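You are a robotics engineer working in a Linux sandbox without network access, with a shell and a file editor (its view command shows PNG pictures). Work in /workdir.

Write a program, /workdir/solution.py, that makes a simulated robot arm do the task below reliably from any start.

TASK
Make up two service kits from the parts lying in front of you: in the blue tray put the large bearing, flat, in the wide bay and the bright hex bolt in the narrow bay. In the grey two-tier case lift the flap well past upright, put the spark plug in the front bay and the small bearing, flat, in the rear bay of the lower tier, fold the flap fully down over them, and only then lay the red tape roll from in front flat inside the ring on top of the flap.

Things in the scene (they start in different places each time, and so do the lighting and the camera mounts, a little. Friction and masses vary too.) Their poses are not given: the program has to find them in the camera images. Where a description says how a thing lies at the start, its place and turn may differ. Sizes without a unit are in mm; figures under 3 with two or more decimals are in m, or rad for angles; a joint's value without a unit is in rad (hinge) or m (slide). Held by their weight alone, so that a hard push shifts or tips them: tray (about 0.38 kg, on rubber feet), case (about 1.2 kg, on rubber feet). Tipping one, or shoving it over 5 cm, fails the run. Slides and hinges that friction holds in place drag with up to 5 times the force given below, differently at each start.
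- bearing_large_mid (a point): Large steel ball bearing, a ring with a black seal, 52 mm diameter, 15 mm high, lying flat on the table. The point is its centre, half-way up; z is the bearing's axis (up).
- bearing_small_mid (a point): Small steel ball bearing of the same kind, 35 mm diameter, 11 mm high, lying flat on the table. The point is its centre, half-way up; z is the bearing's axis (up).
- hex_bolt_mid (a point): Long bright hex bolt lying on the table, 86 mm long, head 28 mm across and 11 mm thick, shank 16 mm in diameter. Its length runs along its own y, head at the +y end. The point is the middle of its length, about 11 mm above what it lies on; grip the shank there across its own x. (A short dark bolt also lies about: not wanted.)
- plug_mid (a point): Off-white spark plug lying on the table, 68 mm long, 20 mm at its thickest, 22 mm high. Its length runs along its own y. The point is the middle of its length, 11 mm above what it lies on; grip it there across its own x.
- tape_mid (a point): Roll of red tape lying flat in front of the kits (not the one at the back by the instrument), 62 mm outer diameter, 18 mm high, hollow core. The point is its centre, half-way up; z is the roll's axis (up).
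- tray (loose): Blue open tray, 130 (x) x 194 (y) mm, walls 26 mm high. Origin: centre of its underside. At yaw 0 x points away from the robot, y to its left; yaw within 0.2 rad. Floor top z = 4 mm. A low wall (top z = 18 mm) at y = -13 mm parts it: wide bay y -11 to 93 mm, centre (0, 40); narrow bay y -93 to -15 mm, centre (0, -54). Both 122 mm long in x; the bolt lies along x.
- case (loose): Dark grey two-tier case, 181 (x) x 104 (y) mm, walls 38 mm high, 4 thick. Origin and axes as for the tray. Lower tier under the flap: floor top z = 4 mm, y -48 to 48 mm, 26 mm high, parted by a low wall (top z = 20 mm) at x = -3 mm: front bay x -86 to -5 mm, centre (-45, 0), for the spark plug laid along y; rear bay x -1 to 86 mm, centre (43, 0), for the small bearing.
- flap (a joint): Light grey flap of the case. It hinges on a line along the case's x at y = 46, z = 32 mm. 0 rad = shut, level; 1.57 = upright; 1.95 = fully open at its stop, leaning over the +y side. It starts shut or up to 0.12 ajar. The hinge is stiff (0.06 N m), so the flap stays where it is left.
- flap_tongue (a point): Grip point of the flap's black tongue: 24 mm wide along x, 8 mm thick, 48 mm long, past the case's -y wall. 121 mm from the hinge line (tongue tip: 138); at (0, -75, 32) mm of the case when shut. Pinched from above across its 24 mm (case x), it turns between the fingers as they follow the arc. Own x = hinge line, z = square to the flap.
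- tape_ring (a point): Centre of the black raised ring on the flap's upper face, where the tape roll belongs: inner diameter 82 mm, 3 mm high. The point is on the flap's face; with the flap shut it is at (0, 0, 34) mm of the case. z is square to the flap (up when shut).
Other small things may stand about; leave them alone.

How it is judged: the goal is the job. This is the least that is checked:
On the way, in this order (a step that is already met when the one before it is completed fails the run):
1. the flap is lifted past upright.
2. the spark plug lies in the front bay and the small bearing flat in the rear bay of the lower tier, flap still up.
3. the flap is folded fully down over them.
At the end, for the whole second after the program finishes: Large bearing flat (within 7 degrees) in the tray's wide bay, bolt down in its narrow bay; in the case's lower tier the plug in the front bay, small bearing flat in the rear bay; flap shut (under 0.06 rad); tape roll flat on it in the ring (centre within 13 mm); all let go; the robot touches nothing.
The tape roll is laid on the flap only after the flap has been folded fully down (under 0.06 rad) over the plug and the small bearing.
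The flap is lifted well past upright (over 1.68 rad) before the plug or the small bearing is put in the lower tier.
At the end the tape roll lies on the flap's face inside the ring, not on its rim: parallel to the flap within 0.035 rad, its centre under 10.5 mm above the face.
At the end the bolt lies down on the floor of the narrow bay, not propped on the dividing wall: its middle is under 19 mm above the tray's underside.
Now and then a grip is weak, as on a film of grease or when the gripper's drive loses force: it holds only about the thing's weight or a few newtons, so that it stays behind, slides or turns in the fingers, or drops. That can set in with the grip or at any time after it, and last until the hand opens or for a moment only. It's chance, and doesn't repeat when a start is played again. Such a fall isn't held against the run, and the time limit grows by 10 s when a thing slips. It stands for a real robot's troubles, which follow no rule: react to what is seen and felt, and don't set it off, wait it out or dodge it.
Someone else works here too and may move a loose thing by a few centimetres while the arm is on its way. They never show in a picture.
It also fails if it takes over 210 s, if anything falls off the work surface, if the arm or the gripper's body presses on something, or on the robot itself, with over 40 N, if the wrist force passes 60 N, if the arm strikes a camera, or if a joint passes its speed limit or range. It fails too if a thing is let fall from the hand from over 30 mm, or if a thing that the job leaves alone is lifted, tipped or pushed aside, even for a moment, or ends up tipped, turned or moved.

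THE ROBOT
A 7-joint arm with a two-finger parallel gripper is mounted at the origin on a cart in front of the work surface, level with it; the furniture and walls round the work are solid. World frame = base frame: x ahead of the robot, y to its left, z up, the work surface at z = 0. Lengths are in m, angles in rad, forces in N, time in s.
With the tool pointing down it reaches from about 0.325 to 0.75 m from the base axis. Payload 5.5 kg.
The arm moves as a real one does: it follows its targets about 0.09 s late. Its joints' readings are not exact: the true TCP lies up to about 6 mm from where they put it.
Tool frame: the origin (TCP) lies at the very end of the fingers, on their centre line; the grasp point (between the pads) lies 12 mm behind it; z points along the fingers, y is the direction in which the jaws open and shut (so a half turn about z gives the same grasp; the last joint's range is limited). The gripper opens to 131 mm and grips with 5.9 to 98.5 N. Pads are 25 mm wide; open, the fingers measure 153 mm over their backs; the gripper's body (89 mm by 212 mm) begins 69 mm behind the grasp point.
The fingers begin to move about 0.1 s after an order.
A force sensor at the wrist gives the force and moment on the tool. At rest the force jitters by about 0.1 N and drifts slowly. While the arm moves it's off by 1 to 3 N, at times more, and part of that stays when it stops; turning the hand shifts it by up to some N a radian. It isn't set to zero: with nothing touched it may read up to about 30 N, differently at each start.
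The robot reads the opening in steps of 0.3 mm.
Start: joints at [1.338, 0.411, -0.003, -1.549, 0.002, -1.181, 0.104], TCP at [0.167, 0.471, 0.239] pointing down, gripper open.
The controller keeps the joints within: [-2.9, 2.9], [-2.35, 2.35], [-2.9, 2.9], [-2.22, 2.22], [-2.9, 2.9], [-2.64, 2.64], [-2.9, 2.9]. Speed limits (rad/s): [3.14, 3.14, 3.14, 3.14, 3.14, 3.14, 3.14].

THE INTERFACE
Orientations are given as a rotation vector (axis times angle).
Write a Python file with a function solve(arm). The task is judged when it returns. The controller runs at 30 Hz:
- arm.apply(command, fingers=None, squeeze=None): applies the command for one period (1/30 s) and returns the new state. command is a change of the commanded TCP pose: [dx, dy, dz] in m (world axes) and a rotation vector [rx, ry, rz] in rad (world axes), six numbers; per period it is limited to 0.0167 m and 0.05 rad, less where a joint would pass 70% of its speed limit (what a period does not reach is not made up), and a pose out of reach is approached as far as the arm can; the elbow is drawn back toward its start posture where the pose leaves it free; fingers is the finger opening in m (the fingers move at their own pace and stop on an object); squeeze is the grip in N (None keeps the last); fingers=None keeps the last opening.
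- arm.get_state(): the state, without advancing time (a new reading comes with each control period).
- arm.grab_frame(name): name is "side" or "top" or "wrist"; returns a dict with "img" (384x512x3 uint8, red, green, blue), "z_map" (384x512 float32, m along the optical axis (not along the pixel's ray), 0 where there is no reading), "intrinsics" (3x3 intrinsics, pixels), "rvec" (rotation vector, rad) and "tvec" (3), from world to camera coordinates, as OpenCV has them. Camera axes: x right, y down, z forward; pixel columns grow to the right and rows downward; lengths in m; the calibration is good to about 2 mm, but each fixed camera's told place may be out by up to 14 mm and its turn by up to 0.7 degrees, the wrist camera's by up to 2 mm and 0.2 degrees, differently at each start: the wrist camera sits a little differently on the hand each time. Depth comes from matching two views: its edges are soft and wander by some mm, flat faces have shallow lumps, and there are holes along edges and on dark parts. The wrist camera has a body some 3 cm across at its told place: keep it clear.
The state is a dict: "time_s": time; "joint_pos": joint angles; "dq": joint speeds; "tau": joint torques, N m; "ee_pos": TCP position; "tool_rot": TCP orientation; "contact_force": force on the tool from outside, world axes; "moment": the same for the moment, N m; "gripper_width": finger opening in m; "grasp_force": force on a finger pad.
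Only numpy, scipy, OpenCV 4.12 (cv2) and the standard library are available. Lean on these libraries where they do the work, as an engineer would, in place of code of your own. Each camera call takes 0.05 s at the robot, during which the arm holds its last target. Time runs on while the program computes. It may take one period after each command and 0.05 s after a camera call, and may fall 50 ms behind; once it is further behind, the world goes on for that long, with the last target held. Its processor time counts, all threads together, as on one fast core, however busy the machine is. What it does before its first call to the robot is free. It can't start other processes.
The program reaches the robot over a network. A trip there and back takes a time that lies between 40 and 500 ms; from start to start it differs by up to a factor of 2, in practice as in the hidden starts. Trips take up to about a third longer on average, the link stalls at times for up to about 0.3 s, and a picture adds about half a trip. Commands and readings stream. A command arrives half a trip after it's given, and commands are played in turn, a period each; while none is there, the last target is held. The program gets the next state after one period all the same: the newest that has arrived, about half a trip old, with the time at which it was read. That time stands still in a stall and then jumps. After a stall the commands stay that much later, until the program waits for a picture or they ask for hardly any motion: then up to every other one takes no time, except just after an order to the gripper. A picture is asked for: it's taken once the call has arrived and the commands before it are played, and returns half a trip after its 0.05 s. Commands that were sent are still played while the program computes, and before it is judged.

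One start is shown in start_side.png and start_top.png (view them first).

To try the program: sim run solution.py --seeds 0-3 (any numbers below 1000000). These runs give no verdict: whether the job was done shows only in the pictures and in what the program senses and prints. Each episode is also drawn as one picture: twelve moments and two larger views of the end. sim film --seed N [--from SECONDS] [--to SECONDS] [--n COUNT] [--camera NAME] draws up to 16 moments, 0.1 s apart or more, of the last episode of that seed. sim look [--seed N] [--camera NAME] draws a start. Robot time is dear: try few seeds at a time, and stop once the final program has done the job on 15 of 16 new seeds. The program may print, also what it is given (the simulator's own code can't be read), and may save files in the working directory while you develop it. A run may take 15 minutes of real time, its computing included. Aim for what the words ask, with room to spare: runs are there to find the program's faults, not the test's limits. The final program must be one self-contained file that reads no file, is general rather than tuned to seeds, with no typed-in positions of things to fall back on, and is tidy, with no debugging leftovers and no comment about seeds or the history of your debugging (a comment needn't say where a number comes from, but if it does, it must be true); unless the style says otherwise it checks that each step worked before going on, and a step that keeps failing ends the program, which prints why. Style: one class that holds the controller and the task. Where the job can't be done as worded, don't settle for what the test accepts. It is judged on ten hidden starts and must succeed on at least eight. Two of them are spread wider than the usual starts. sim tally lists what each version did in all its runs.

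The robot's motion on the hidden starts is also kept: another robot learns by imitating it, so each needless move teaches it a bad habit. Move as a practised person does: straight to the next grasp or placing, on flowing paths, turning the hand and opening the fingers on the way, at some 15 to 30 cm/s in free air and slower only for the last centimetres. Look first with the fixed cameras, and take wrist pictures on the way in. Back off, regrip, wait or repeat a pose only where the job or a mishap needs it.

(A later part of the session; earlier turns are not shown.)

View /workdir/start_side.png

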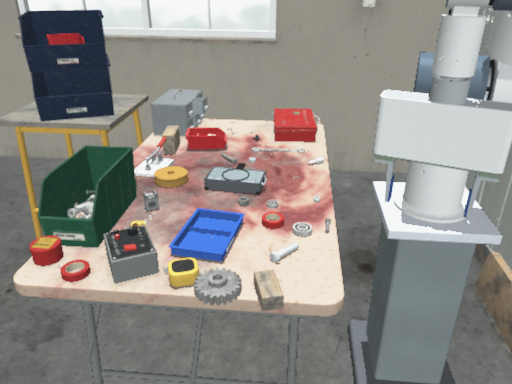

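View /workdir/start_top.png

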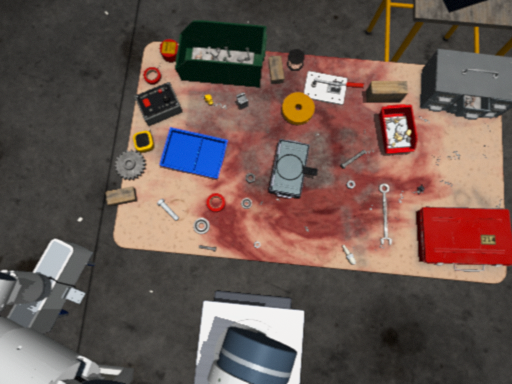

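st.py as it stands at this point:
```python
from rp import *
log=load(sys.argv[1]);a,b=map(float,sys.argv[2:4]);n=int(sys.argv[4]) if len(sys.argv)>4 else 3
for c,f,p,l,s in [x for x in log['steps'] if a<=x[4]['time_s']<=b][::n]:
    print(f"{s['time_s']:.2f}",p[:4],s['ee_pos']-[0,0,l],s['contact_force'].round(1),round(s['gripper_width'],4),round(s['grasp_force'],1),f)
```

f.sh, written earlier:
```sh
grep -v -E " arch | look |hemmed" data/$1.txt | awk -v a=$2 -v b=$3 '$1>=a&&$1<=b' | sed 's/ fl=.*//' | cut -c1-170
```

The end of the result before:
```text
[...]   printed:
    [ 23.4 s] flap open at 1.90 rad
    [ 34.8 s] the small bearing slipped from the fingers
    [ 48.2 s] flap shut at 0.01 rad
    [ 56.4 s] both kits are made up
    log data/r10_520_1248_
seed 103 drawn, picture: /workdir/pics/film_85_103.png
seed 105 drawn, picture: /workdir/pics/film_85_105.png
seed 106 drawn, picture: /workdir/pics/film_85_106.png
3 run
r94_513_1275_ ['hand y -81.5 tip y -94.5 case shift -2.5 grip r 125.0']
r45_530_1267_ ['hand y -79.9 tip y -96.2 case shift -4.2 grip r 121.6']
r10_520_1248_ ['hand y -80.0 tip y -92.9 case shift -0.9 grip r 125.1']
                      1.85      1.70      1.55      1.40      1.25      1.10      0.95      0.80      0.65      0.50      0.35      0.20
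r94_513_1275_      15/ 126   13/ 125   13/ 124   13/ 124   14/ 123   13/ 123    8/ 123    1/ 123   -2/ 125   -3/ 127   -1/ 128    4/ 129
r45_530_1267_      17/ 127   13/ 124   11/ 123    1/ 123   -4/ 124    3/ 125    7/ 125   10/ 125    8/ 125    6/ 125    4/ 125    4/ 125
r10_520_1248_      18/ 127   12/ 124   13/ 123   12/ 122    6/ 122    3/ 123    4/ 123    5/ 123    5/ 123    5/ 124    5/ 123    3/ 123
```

```bash
cd /workdir && awk 'length>100' solution.py; md5sum solution.py; sim run solution.py --seeds 110-113 | grep -v "in place$"
```

```text
eda2e8ecf48106d25cc8145137c2abb2  solution.py
seed 110: ran (57.76 s, 0.76 s of it while the program computed)
  peaks (forces smoothed over 0.04 s; joint_speed as a share of its limit): {'wrist_N': 19.06, 'joint_speed': 0.35}
  printed:
    [ 24.2 s] flap open at 1.84 rad
    [ 46.8 s] flap shut at 0.01 rad
    [ 56.2 s] both kits are made up
seed 111: ran (74.15 s, 0.87 s of it while the program computed)
  peaks (forces smoothed over 0.04 s; joint_speed as a share of its limit): {'wrist_N': 21.56, 'joint_speed': 0.36}
  printed:
    [ 15.9 s] the bolt slipped from the fingers
    [ 29.9 s] small bearing set aside, clear of the flap
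    [ 37.5 s] flap open at 1.94 rad
    [ 63.1 s] flap shut at 0.01 rad
    [ 72.5 s] both kits are made up
seed 112: ran (57.48 s, 0.75 s of it while the program computed)
  peaks (forces smoothed over 0.04 s; joint_speed as a share of its limit): {'wrist_N': 21.16, 'joint_speed': 0.36}
  printed:
    [ 24.4 s] flap open at 1.93 rad
    [ 46.3 s] flap shut at 0.00 rad
    [ 55.9 s] both kits are made up
seed 113: ran (61.01 s, 0.75 s of it while the program computed)
  peaks (forces smoothed over 0.04 s; joint_speed as a share of its limit): {'wrist_N': 21.51, 'joint_speed': 0.35}
  printed:
    [ 25.2 s] flap open at 1.88 rad
    [ 48.3 s] flap shut at 0.01 rad
    [ 59.5 s] both kits are made up
seed 110 drawn, picture: /workdir/pics/film_89_110.png
seed 111 drawn, picture: /workdir/pics/film_89_111.png
seed 112 drawn, picture: /workdir/pics/film_89_112.png
seed 113 drawn, picture: /workdir/pics/film_89_113.png
4 run
```

View /workdir/pics/film_89_111.png

```bash
cd /workdir && sim run solution.py --seeds 114-117 | grep -v "in place$"
```

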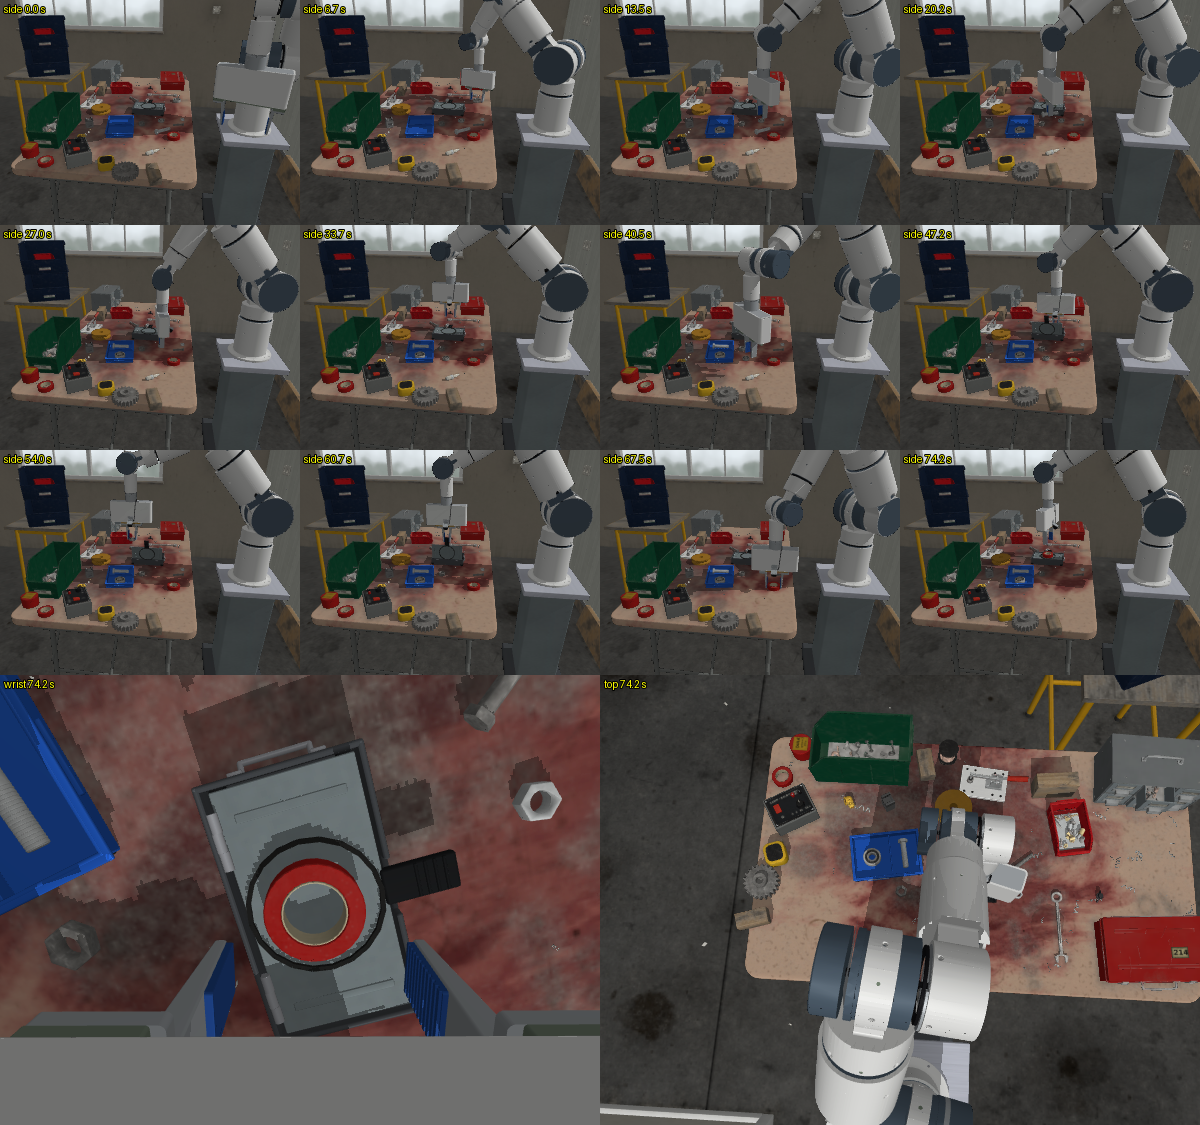

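```text
seed 114: ran (60.6 s, 0.82 s of it while the program computed)
  peaks (forces smoothed over 0.04 s; joint_speed as a share of its limit): {'wrist_N': 22.26, 'joint_speed': 0.4}
  printed:
    [  6.0 s] the large bearing slipped from the fingers
    [ 28.5 s] flap open at 1.91 rad
    [ 49.6 s] flap shut at 0.00 rad
    [ 59.0 s] both kits are made up
seed 115: ran (55.73 s, 0.69 s of it while the program computed)
  peaks (forces smoothed over 0.04 s; joint_speed as a share of its limit): {'wrist_N': 19.51, 'joint_speed': 0.39}
  printed:
    [ 24.2 s] flap open at 1.89 rad
    [ 45.1 s] flap shut at 0.01 rad
    [ 54.2 s] both kits are made up
seed 116: ran (60.98 s, 0.72 s of it while the program computed)
  peaks (forces smoothed over 0.04 s; joint_speed as a share of its limit): {'wrist_N': 20.59, 'joint_speed': 0.35}
  printed:
    [ 24.5 s] flap open at 1.94 rad
    [ 49.8 s] flap shut at -0.01 rad
    [ 59.5 s] both kits are made up
seed 117: ran (60.95 s, 0.74 s of it while the program computed)
  peaks (forces smoothed over 0.04 s; joint_speed as a share of its limit): {'wrist_N': 24.9, 'joint_speed': 0.33}; upsets: ['plug was moved 29 mm at 2.6 s']
  printed:
    [ 25.8 s] flap open at 1.94 rad
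    [ 48.8 s] flap shut at 0.00 rad
    [ 59.4 s] both kits are made up
seed 114 drawn, picture: /workdir/pics/film_93_114.png
seed 115 drawn, picture: /workdir/pics/film_93_115.png
seed 116 drawn, picture: /workdir/pics/film_93_116.png
seed 117 drawn, picture: /workdir/pics/film_93_117.png
4 run
```

```bash
cd /workdir && sh f.sh r10_520_1248_ 31 39; python3 st.py data/r10_520_1248_ 33.2 35.4 3; sim film --seed 114 --from 3.6 --to 8.2 --n 16 --camera wrist;  sim film --seed 111 --from 13.4 --to 18 --n 16 --camera wrist
```

```text
 32.56 refine ['small bearing'] -> {pose=[0.5312, 0.224, 0.0] lift=-0.000 slope=[-0.0046, 0.0113] score=0.951}
 32.56 locate_part ['small bearing'] -> {pose=[0.5312, 0.224, 0.0] lift=-0.000 slope=[-0.0046, 0.0113] score=0.951 floor=0.000}
 32.56 plan_grasp ['small bearing'] -> ([0.5312, 0.224, 0.0035, -1.7056, 0.0], 0.057, 0.099)
 32.56 plan_grasp ['small bearing'] -> ([0.5312, 0.224, 0.0035, -1.7056, 0.0], 0.057, 0.099)
 33.91 plan_release ['small bearing'] -> [0.695, -0.0684, 0.009, -1.7056, 0.0]
 34.75 say ['the small bearing slipped from the fingers'] -> None
 35.88 refine ['small bearing'] -> {pose=[0.5237, 0.2223, 0.0] lift=-0.000 slope=[-0.0171, -0.0235] score=0.957}
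 35.88 locate_part ['small bearing'] -> {pose=[0.5237, 0.2223, 0.0] lift=-0.000 slope=[-0.0171, -0.0235] score=0.957 floor=0.000}
 35.88 plan_grasp ['small bearing'] -> ([0.5237, 0.2223, 0.0035, -1.7056, 0.0], 0.057, 0.100)
 35.88 plan_grasp ['small bearing'] -> ([0.5237, 0.2223, 0.0035, -1.7056, 0.0], 0.057, 0.100)
 37.46 plan_release ['small bearing'] -> [0.695, -0.0684, 0.009, -1.7056, 0.0]
33.21 [ 0.5313  0.2239  0.0222 -1.7056] [0.5335 0.2211 0.0674] [ 1.3 -3.2  1.5] 0.0569 0.0 0.057
33.31 [ 0.5312  0.224   0.013  -1.7056] [0.5315 0.223  0.0473] [ 1.4 -2.9  1.2] 0.0569 0.0 0.057
33.41 [ 0.5312  0.224   0.007  -1.7056] [0.5299 0.2242 0.0293] [ 1.2 -1.8 -0.1] 0.0569 0.0 0.057
33.51 [ 0.5312  0.224   0.0042 -1.7056] [0.53   0.2244 0.0172] [ 1.3 -2.4  0.4] 0.0569 0.0 0.057
33.62 [ 0.5312  0.224   0.0035 -1.7056] [0.5308 0.2242 0.0094] [ 1.2 -2.   0.3] 0.0569 0.0 0.057
33.72 [ 0.5312  0.224   0.0035 -1.7056] [0.5314 0.2242 0.0054] [ 1.8 -1.8  1.1] 0.0569 0.0 0.0
33.80 [ 0.5312  0.224   0.0035 -1.7056] [0.5315 0.2242 0.0037] [ 1.  -2.6  0.9] 0.0569 0.0 0.0
33.89 [ 0.5312  0.224   0.0035 -1.7056] [0.5317 0.224  0.0033] [ 0.7 -2.5  1.3] 0.0569 0.0 0.0
34.01 [ 0.5312  0.224   0.0035 -1.7056] [0.5318 0.2238 0.0035] [ 0.7 -2.3  1.3] 0.0542 0.0 0.0
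34.10 [ 0.5312  0.224   0.0046 -1.7056] [0.5318 0.2236 0.0035] [ 0.7 -2.1  1.4] 0.0371 0.5 0.0
34.21 [ 0.5312  0.224   0.0102 -1.7056] [0.5318 0.2235 0.0035] [ 0.8 -2.2  6.7] 0.0336 35.0 0.0
34.30 [ 0.5293  0.2228  0.0221 -1.7056] [0.5316 0.2235 0.0034] [ 1.6 -1.2  2.5] 0.0339 19.7 0.0
34.42 [ 0.5211  0.2166  0.036  -1.7056] [0.5305 0.2236 0.0031] [ 1.6 -1.8  1.1] 0.0347 3.6 0.0
34.52 [ 0.5068  0.2028  0.0474 -1.7056] [0.5258 0.2217 0.0062] [-0.2 -2.4 -2.4] 0.0344 3.5 0.0
34.62 [ 0.4925  0.1829  0.0562 -1.7056] [0.5281 0.2222 0.0225] [ 3.2 -0.5  2. ] 0.0076 0.0 0.0
34.72 [ 0.4843  0.1644  0.0624 -1.7056] [0.5204 0.2155 0.0388] [ 3.  -0.9  3. ] 0.0008 0.0 0.0
34.79 [ 0.4824  0.1597  0.064  -1.7056] [0.5075 0.204  0.0474] [ 1.  -1.8  1.7] 0.0005 0.0 0.09
34.89 [ 0.4832  0.1608  0.0662 -1.7056] [0.4926 0.1868 0.0569] [-0.4  0.6  1.2] 0.0005 0.0 0.09
35.02 [ 0.4872  0.1664  0.0753 -1.7056] [0.4846 0.1637 0.0652] [ 0.4 -4.5  2.4] 0.0005 0.0 0.09
35.08 [ 0.496   0.1787  0.0907 -1.7056] [0.4842 0.1609 0.0659] [ 0.8 -3.9  1.7] 0.0005 0.0 0.09
35.22 [ 0.5077  0.1952  0.1073 -1.7056] [0.4824 0.161  0.0665] [-0.  -2.5  0.1] 0.0241 0.0 0.09
35.27 [ 0.5186  0.2104  0.1206 -1.7056] [0.4836 0.1613 0.0708] [-0.8 -4.7 -0.8] 0.0374 0.0 0.09
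picture: /workdir/pics/part_4_114.png
picture: /workdir/pics/part_5_111.png
```

View /workdir/pics/part_4_114.png

View /workdir/pics/part_5_111.png

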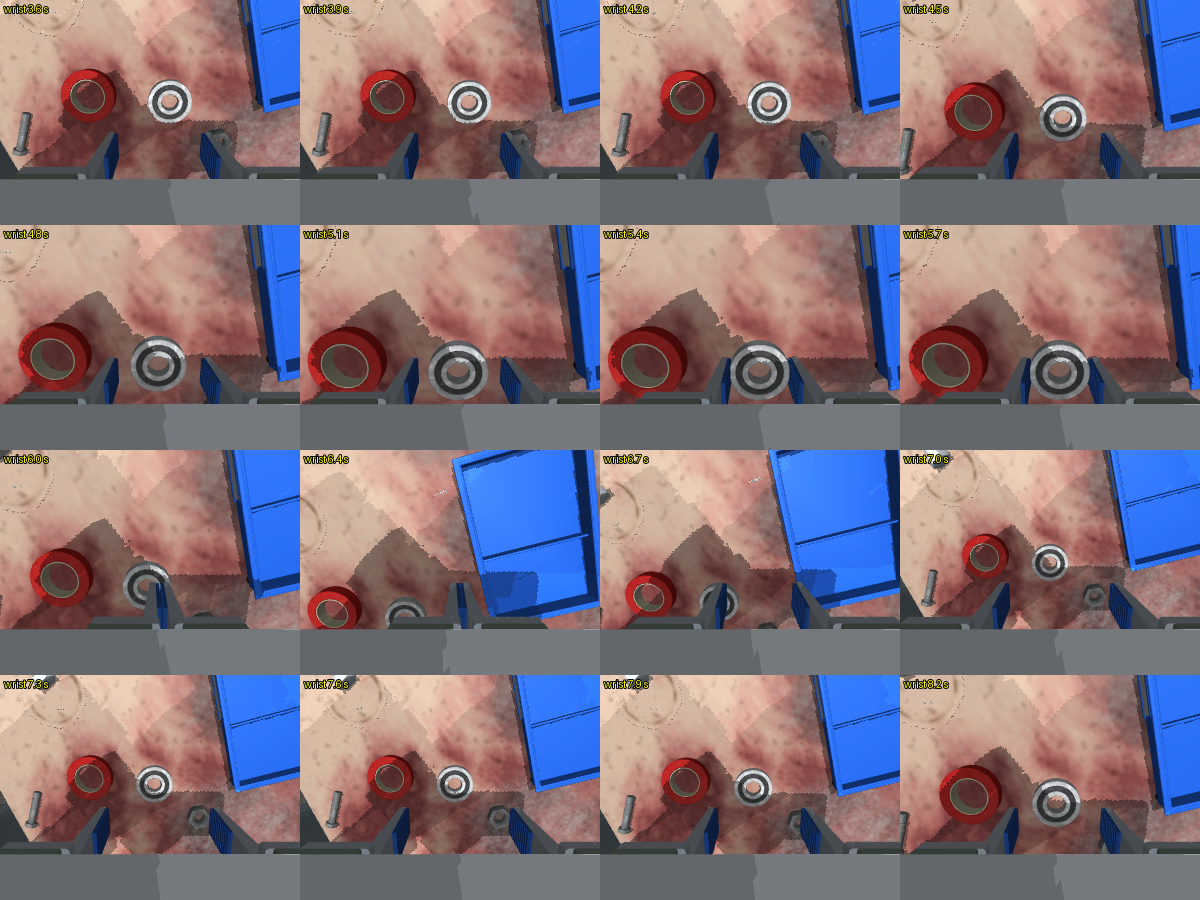

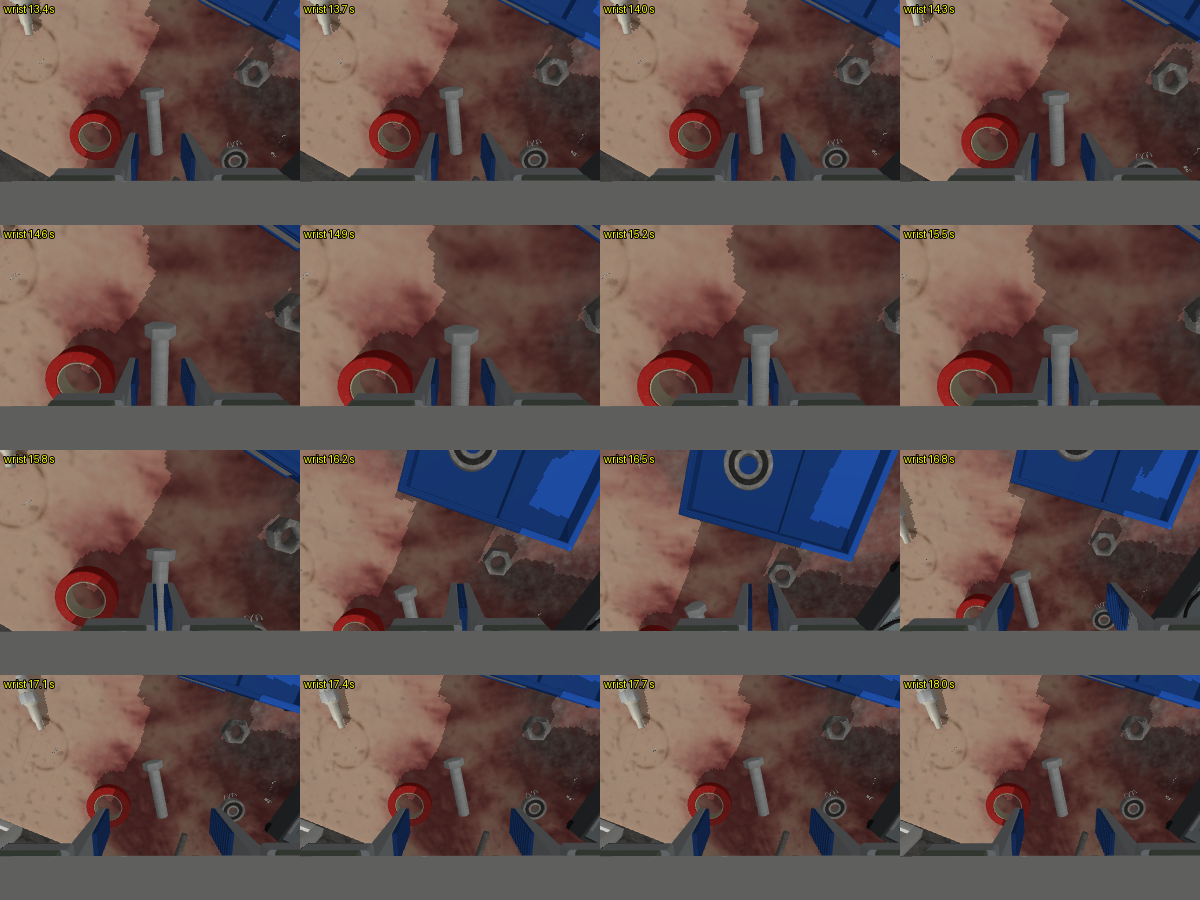

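```bash
cd /workdir && sim run solution.py --seeds 118-121 | grep -v "in place$"
```

```text
seed 118: ran (54.46 s, 0.85 s of it while the program computed)
  peaks (forces smoothed over 0.04 s; joint_speed as a share of its limit): {'wrist_N': 19.32, 'joint_speed': 0.39}; upsets: ['plug was moved 15 mm at 1.7 s']
  printed:
    [ 22.8 s] flap open at 1.95 rad
    [ 43.8 s] flap shut at 0.01 rad
    [ 53.0 s] both kits are made up
seed 119: ran (61.68 s, 0.85 s of it while the program computed)
  peaks (forces smoothed over 0.04 s; joint_speed as a share of its limit): {'wrist_N': 20.02, 'joint_speed': 0.38}; upsets: ['plug was moved 27 mm at 11.2 s']
  printed:
    [ 24.8 s] flap open at 1.91 rad
    [ 30.1 s] the plug slipped from the fingers
    [ 51.5 s] flap shut at 0.00 rad
    [ 60.0 s] both kits are made up
seed 120: ran (61.52 s, 0.91 s of it while the program computed)
  peaks (forces smoothed over 0.04 s; joint_speed as a share of its limit): {'wrist_N': 22.4, 'joint_speed': 0.34}
  printed:
    [ 25.1 s] flap open at 1.91 rad
    [ 51.4 s] flap shut at 0.01 rad
    [ 60.0 s] both kits are made up
seed 121: ran (57.45 s, 0.76 s of it while the program computed)
  peaks (forces smoothed over 0.04 s; joint_speed as a share of its limit): {'wrist_N': 22.79, 'joint_speed': 0.4}; upsets: ['plug was moved 15 mm at 3.8 s']
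  printed:
    [ 24.5 s] flap open at 1.92 rad
    [ 47.4 s] flap shut at 0.00 rad
    [ 55.9 s] both kits are made up
seed 118 drawn, picture: /workdir/pics/film_97_118.png
seed 119 drawn, picture: /workdir/pics/film_97_119.png
seed 120 drawn, picture: /workdir/pics/film_97_120.png
seed 121 drawn, picture: /workdir/pics/film_97_121.png
4 run
```

```bash
cd /workdir && sim run solution.py --seeds 122-125 | grep -v "in place$"
```

```text
seed 122: ran (65.18 s, 1.06 s of it while the program computed)
  peaks (forces smoothed over 0.04 s; joint_speed as a share of its limit): {'wrist_N': 18.79, 'joint_speed': 0.39}; upsets: ['plug was moved 25 mm at 3.5 s']
  printed:
    [ 25.2 s] plug set aside, clear of the flap
    [ 31.8 s] flap open at 1.95 rad
    [ 55.3 s] flap shut at 0.00 rad
    [ 63.7 s] both kits are made up
seed 123: ran (60.31 s, 0.88 s of it while the program computed)
  peaks (forces smoothed over 0.04 s; joint_speed as a share of its limit): {'wrist_N': 22.6, 'joint_speed': 0.34}; upsets: ['plug was moved 18 mm at 1.8 s']
  printed:
    [ 14.6 s] the bolt slipped from the fingers
    [ 29.4 s] flap open at 1.94 rad
    [ 50.1 s] flap shut at 0.00 rad
    [ 58.6 s] both kits are made up
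seed 124: ran (59.36 s, 0.84 s of it while the program computed)
  peaks (forces smoothed over 0.04 s; joint_speed as a share of its limit): {'wrist_N': 22.12, 'joint_speed': 0.4}
  printed:
    [ 25.7 s] flap open at 1.89 rad
    [ 48.7 s] flap shut at 0.00 rad
    [ 57.9 s] both kits are made up
seed 125: ran (64.07 s, 1.04 s of it while the program computed)
  peaks (forces smoothed over 0.04 s; joint_speed as a share of its limit): {'wrist_N': 20.96, 'joint_speed': 0.4}; upsets: ['plug was moved 32 mm at 9.0 s']
  printed:
    [ 23.7 s] flap open at 1.92 rad
    [ 53.0 s] flap shut at 0.01 rad
    [ 62.6 s] both kits are made up
seed 122 drawn, picture: /workdir/pics/film_101_122.png
seed 123 drawn, picture: /workdir/pics/film_101_123.png
seed 124 drawn, picture: /workdir/pics/film_101_124.png
seed 125 drawn, picture: /workdir/pics/film_101_125.png
4 run
```

```bash
cd /workdir && cat > mont.py <<'EOF'
import cv2,glob,numpy as np,subprocess,re
shut={110:46.8,111:63.1,112:46.3,113:48.3,114:49.6,115:45.1,116:49.8,117:48.8,118:43.8,119:51.5,120:51.4,121:47.4,122:55.3,123:50.1,124:48.7,125:53.0}
T=[]
for s,t in shut.items():
    im=cv2.imread(glob.glob(f'pics/film_*_{s}.png')[0])
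    w=cv2.resize(im[675:,:600],(300,225),interpolation=3); top=cv2.resize(im[775:925,780:980],(300,225),interpolation=2)
    o=subprocess.run(f'sim film --seed {s} --from {t-4.3:.1f} --to {t-4.0:.1f} --n 4 --camera wrist',shell=True,capture_output=True,text=True).stdout
    c=cv2.imread(re.search(r'/\S+png',o).group()); c=cv2.resize(c[:c.shape[1]//4*3//4,:c.shape[1]//4],(300,225))
    cv2.putText(w,str(s),(240,215),0,.7,(0,255,255),2); T.append(np.hstack([c,w,top]))
for k in (0,1): cv2.imwrite(f'm{k}.png',np.vstack([np.hstack(T[8*k+2*i:8*k+2*i+2]) for i in range(4)]))
EOF
python3 mont.py; sim tally | tail -25; md5sum solution.py
```

View /workdir/m0.png

View /workdir/m1.png

```text
versions 1-4: 40 runs
version 5, dev.py: 4 runs, on seeds 0-3; peak wrist force 27 N, highest fall 0 mm, largest shift of a thing to be left alone 0 mm
version 6, dev.py: 6 runs, on seeds 4-9; peak wrist force 21 N, highest fall 0 mm, largest shift of a thing to be left alone 0 mm
version 7, inj.py: 4 runs, on seeds 10-13; peak wrist force 62 N, highest fall 86 mm, largest shift of a thing to be left alone 0 mm
version 8, inj.py: 6 runs, on seeds 11-16; peak wrist force 21 N, highest fall 100 mm, largest shift of a thing to be left alone 0 mm
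version 9, inj2.py: 2 runs, on seeds 17-18; peak wrist force 23 N, highest fall 0 mm, largest shift of a thing to be left alone 0 mm
version 10, inj.py: 4 runs, on seeds 11,13-14,19; peak wrist force 22 N, highest fall 559 mm, largest shift of a thing to be left alone 0 mm
version 11, dev.py: 8 runs, on seeds 20-27; peak wrist force 21 N, highest fall 0 mm, largest shift of a thing to be left alone 0 mm
version 12, solution.py: 4 runs, on seeds 100-103; peak wrist force 66 N, highest fall 0 mm, largest shift of a thing to be left alone 0 mm
version 13, dev.py: 1 runs, on seeds 103; peak wrist force 63 N, highest fall 0 mm, largest shift of a thing to be left alone 0 mm
version 14, dev.py: 3 runs, on seeds 103-105; peak wrist force 23 N, highest fall 0 mm, largest shift of a thing to be left alone 0 mm
version 15, dev.py: 3 runs, on seeds 103,105-106; peak wrist force 21 N, highest fall 0 mm, largest shift of a thing to be left alone 0 mm
version 16, solution.py as it stands: 16 runs, on seeds 110-125; peak wrist force 25 N, highest fall 9 mm, largest shift of a thing to be left alone 0 mm
eda2e8ecf48106d25cc8145137c2abb2  solution.py
```

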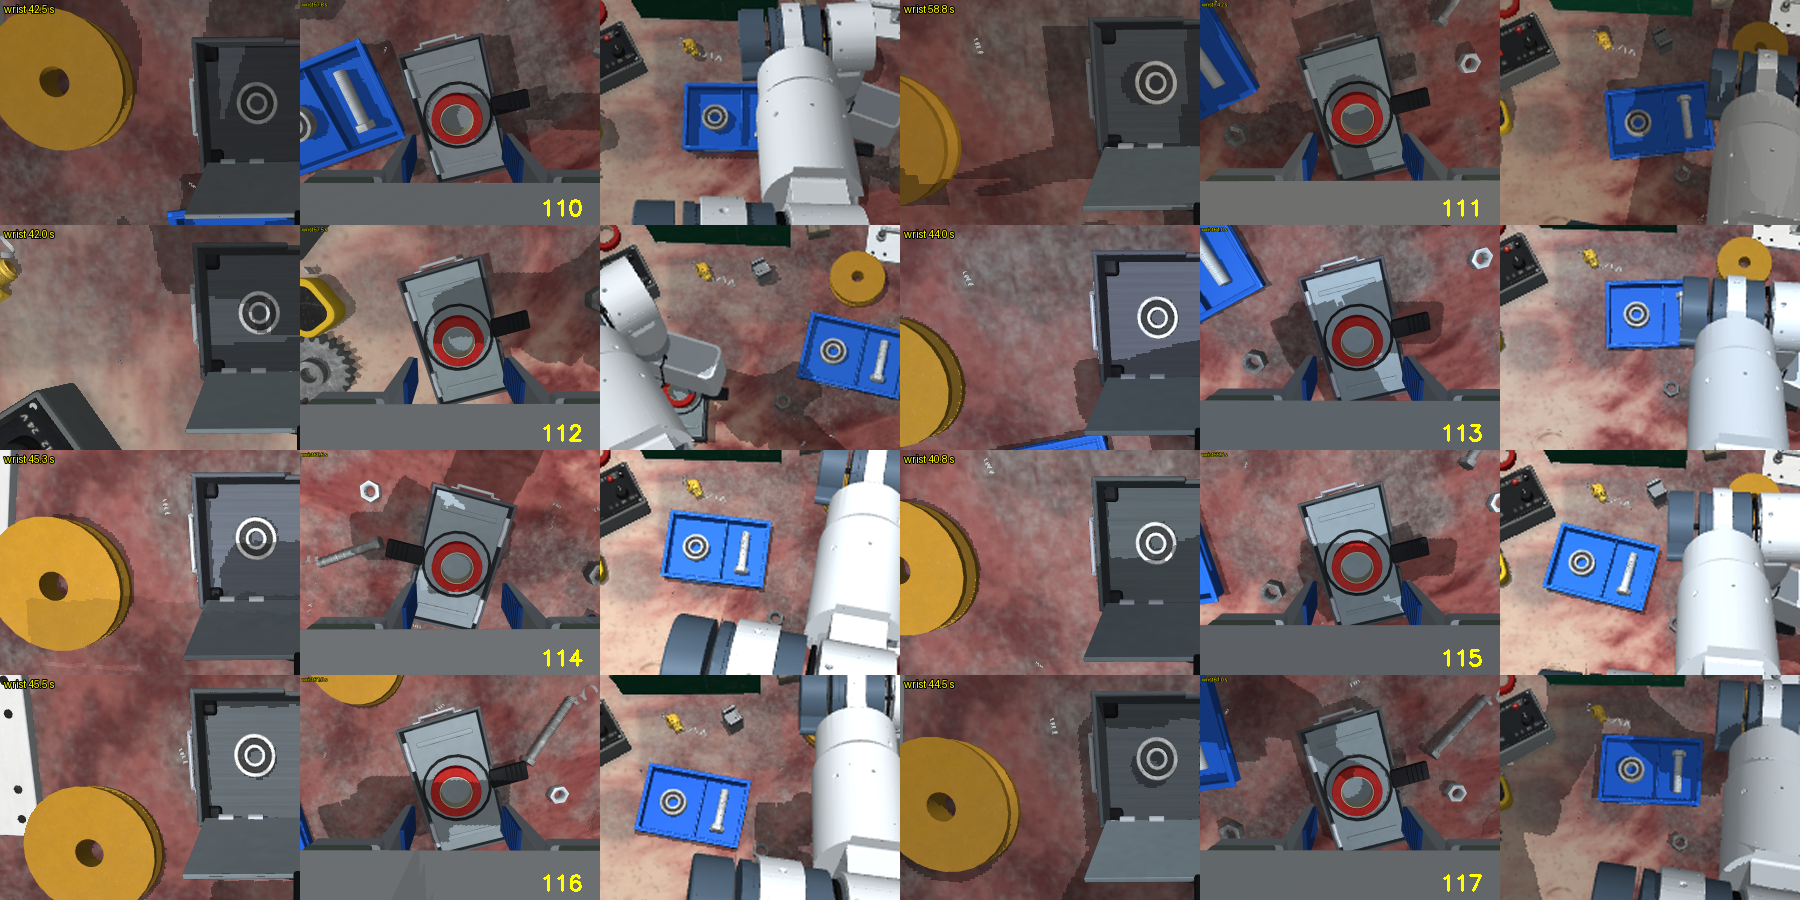

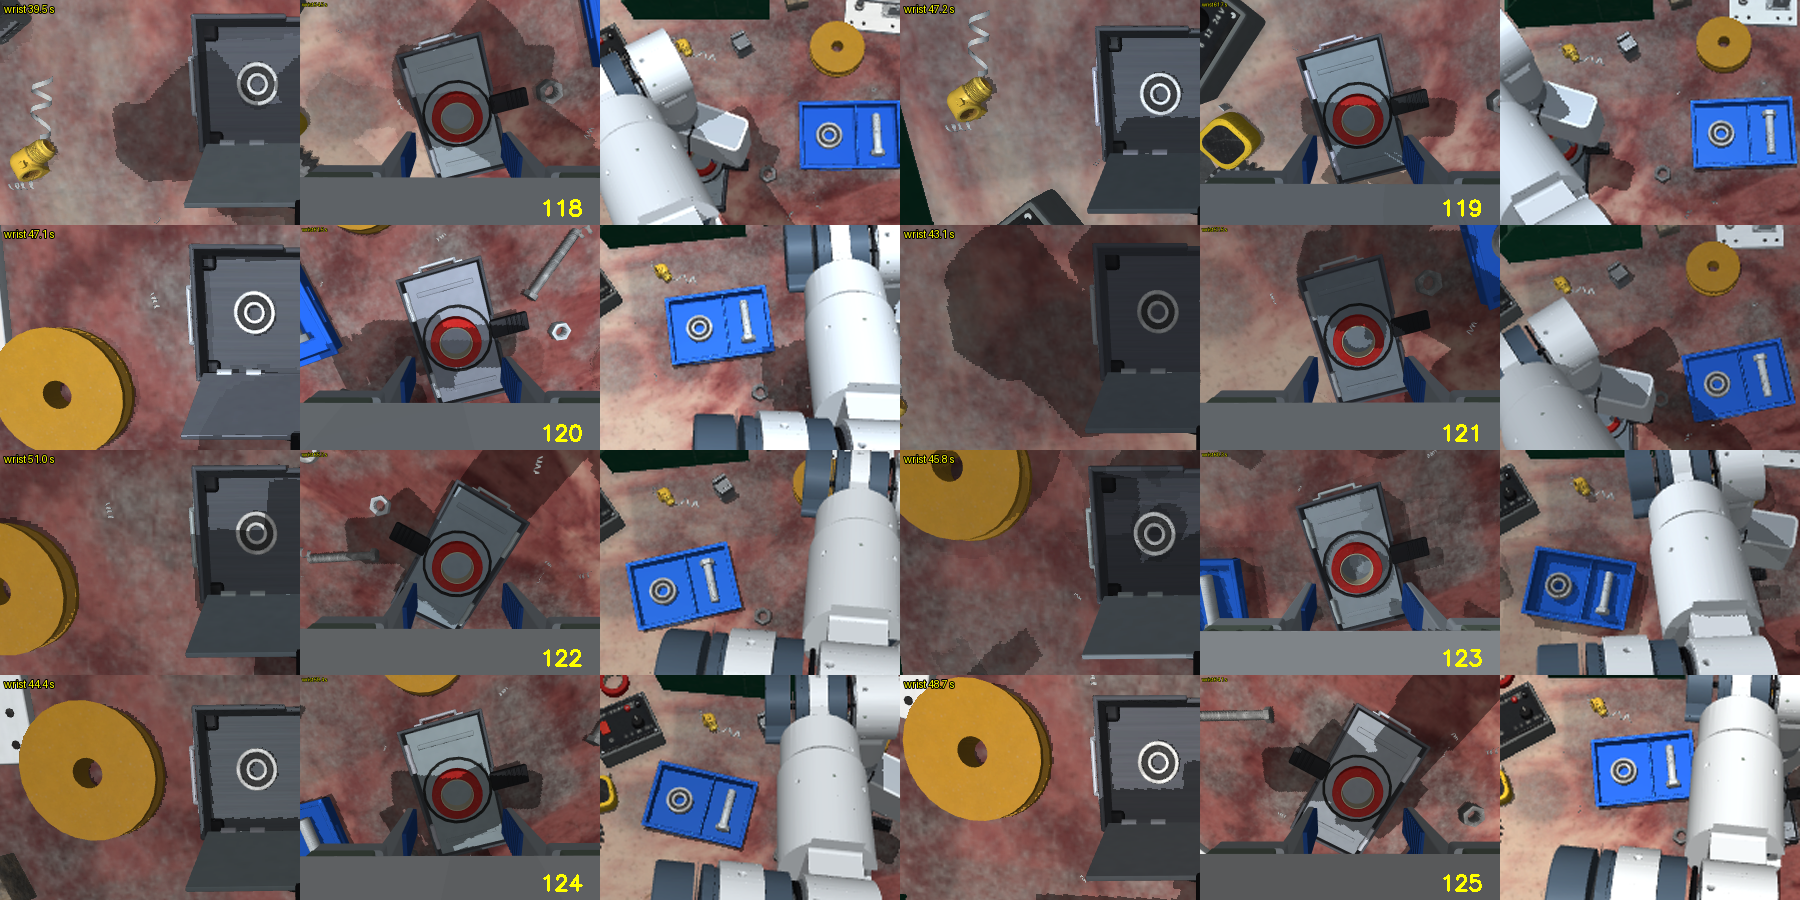

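```bash
cd /workdir && python3 - <<'EOF'
import cv2,glob,numpy as np,os
T=[]
for s in range(110,126):
    c=cv2.imread(max(glob.glob(f'pics/part_*_{s}.png'),key=os.path.getmtime)); w=c.shape[1]//2
    c=cv2.resize(c[:w*3//4*2//3,w//4:w*3//4+20],(320,300)); cv2.putText(c,str(s),(5,20),0,.7,(0,255,255),2); T.append(c)
cv2.imwrite('m0.png',np.vstack([np.hstack(T[4*i:4*i+4]) for i in range(4)]))
EOF
```

View /workdir/m0.png

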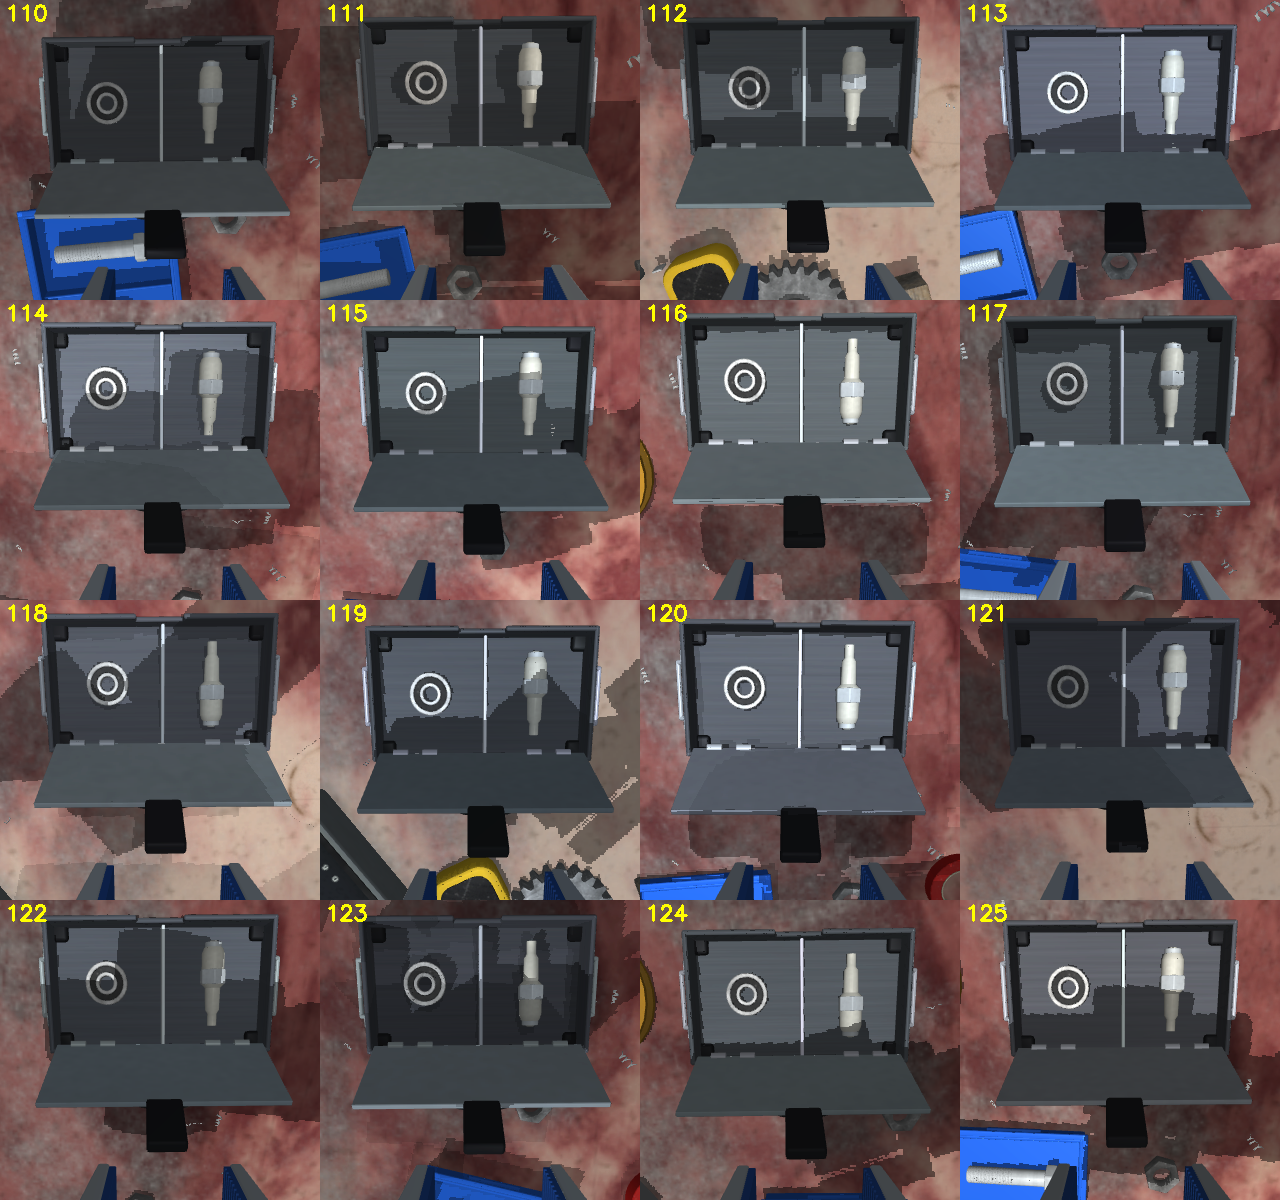

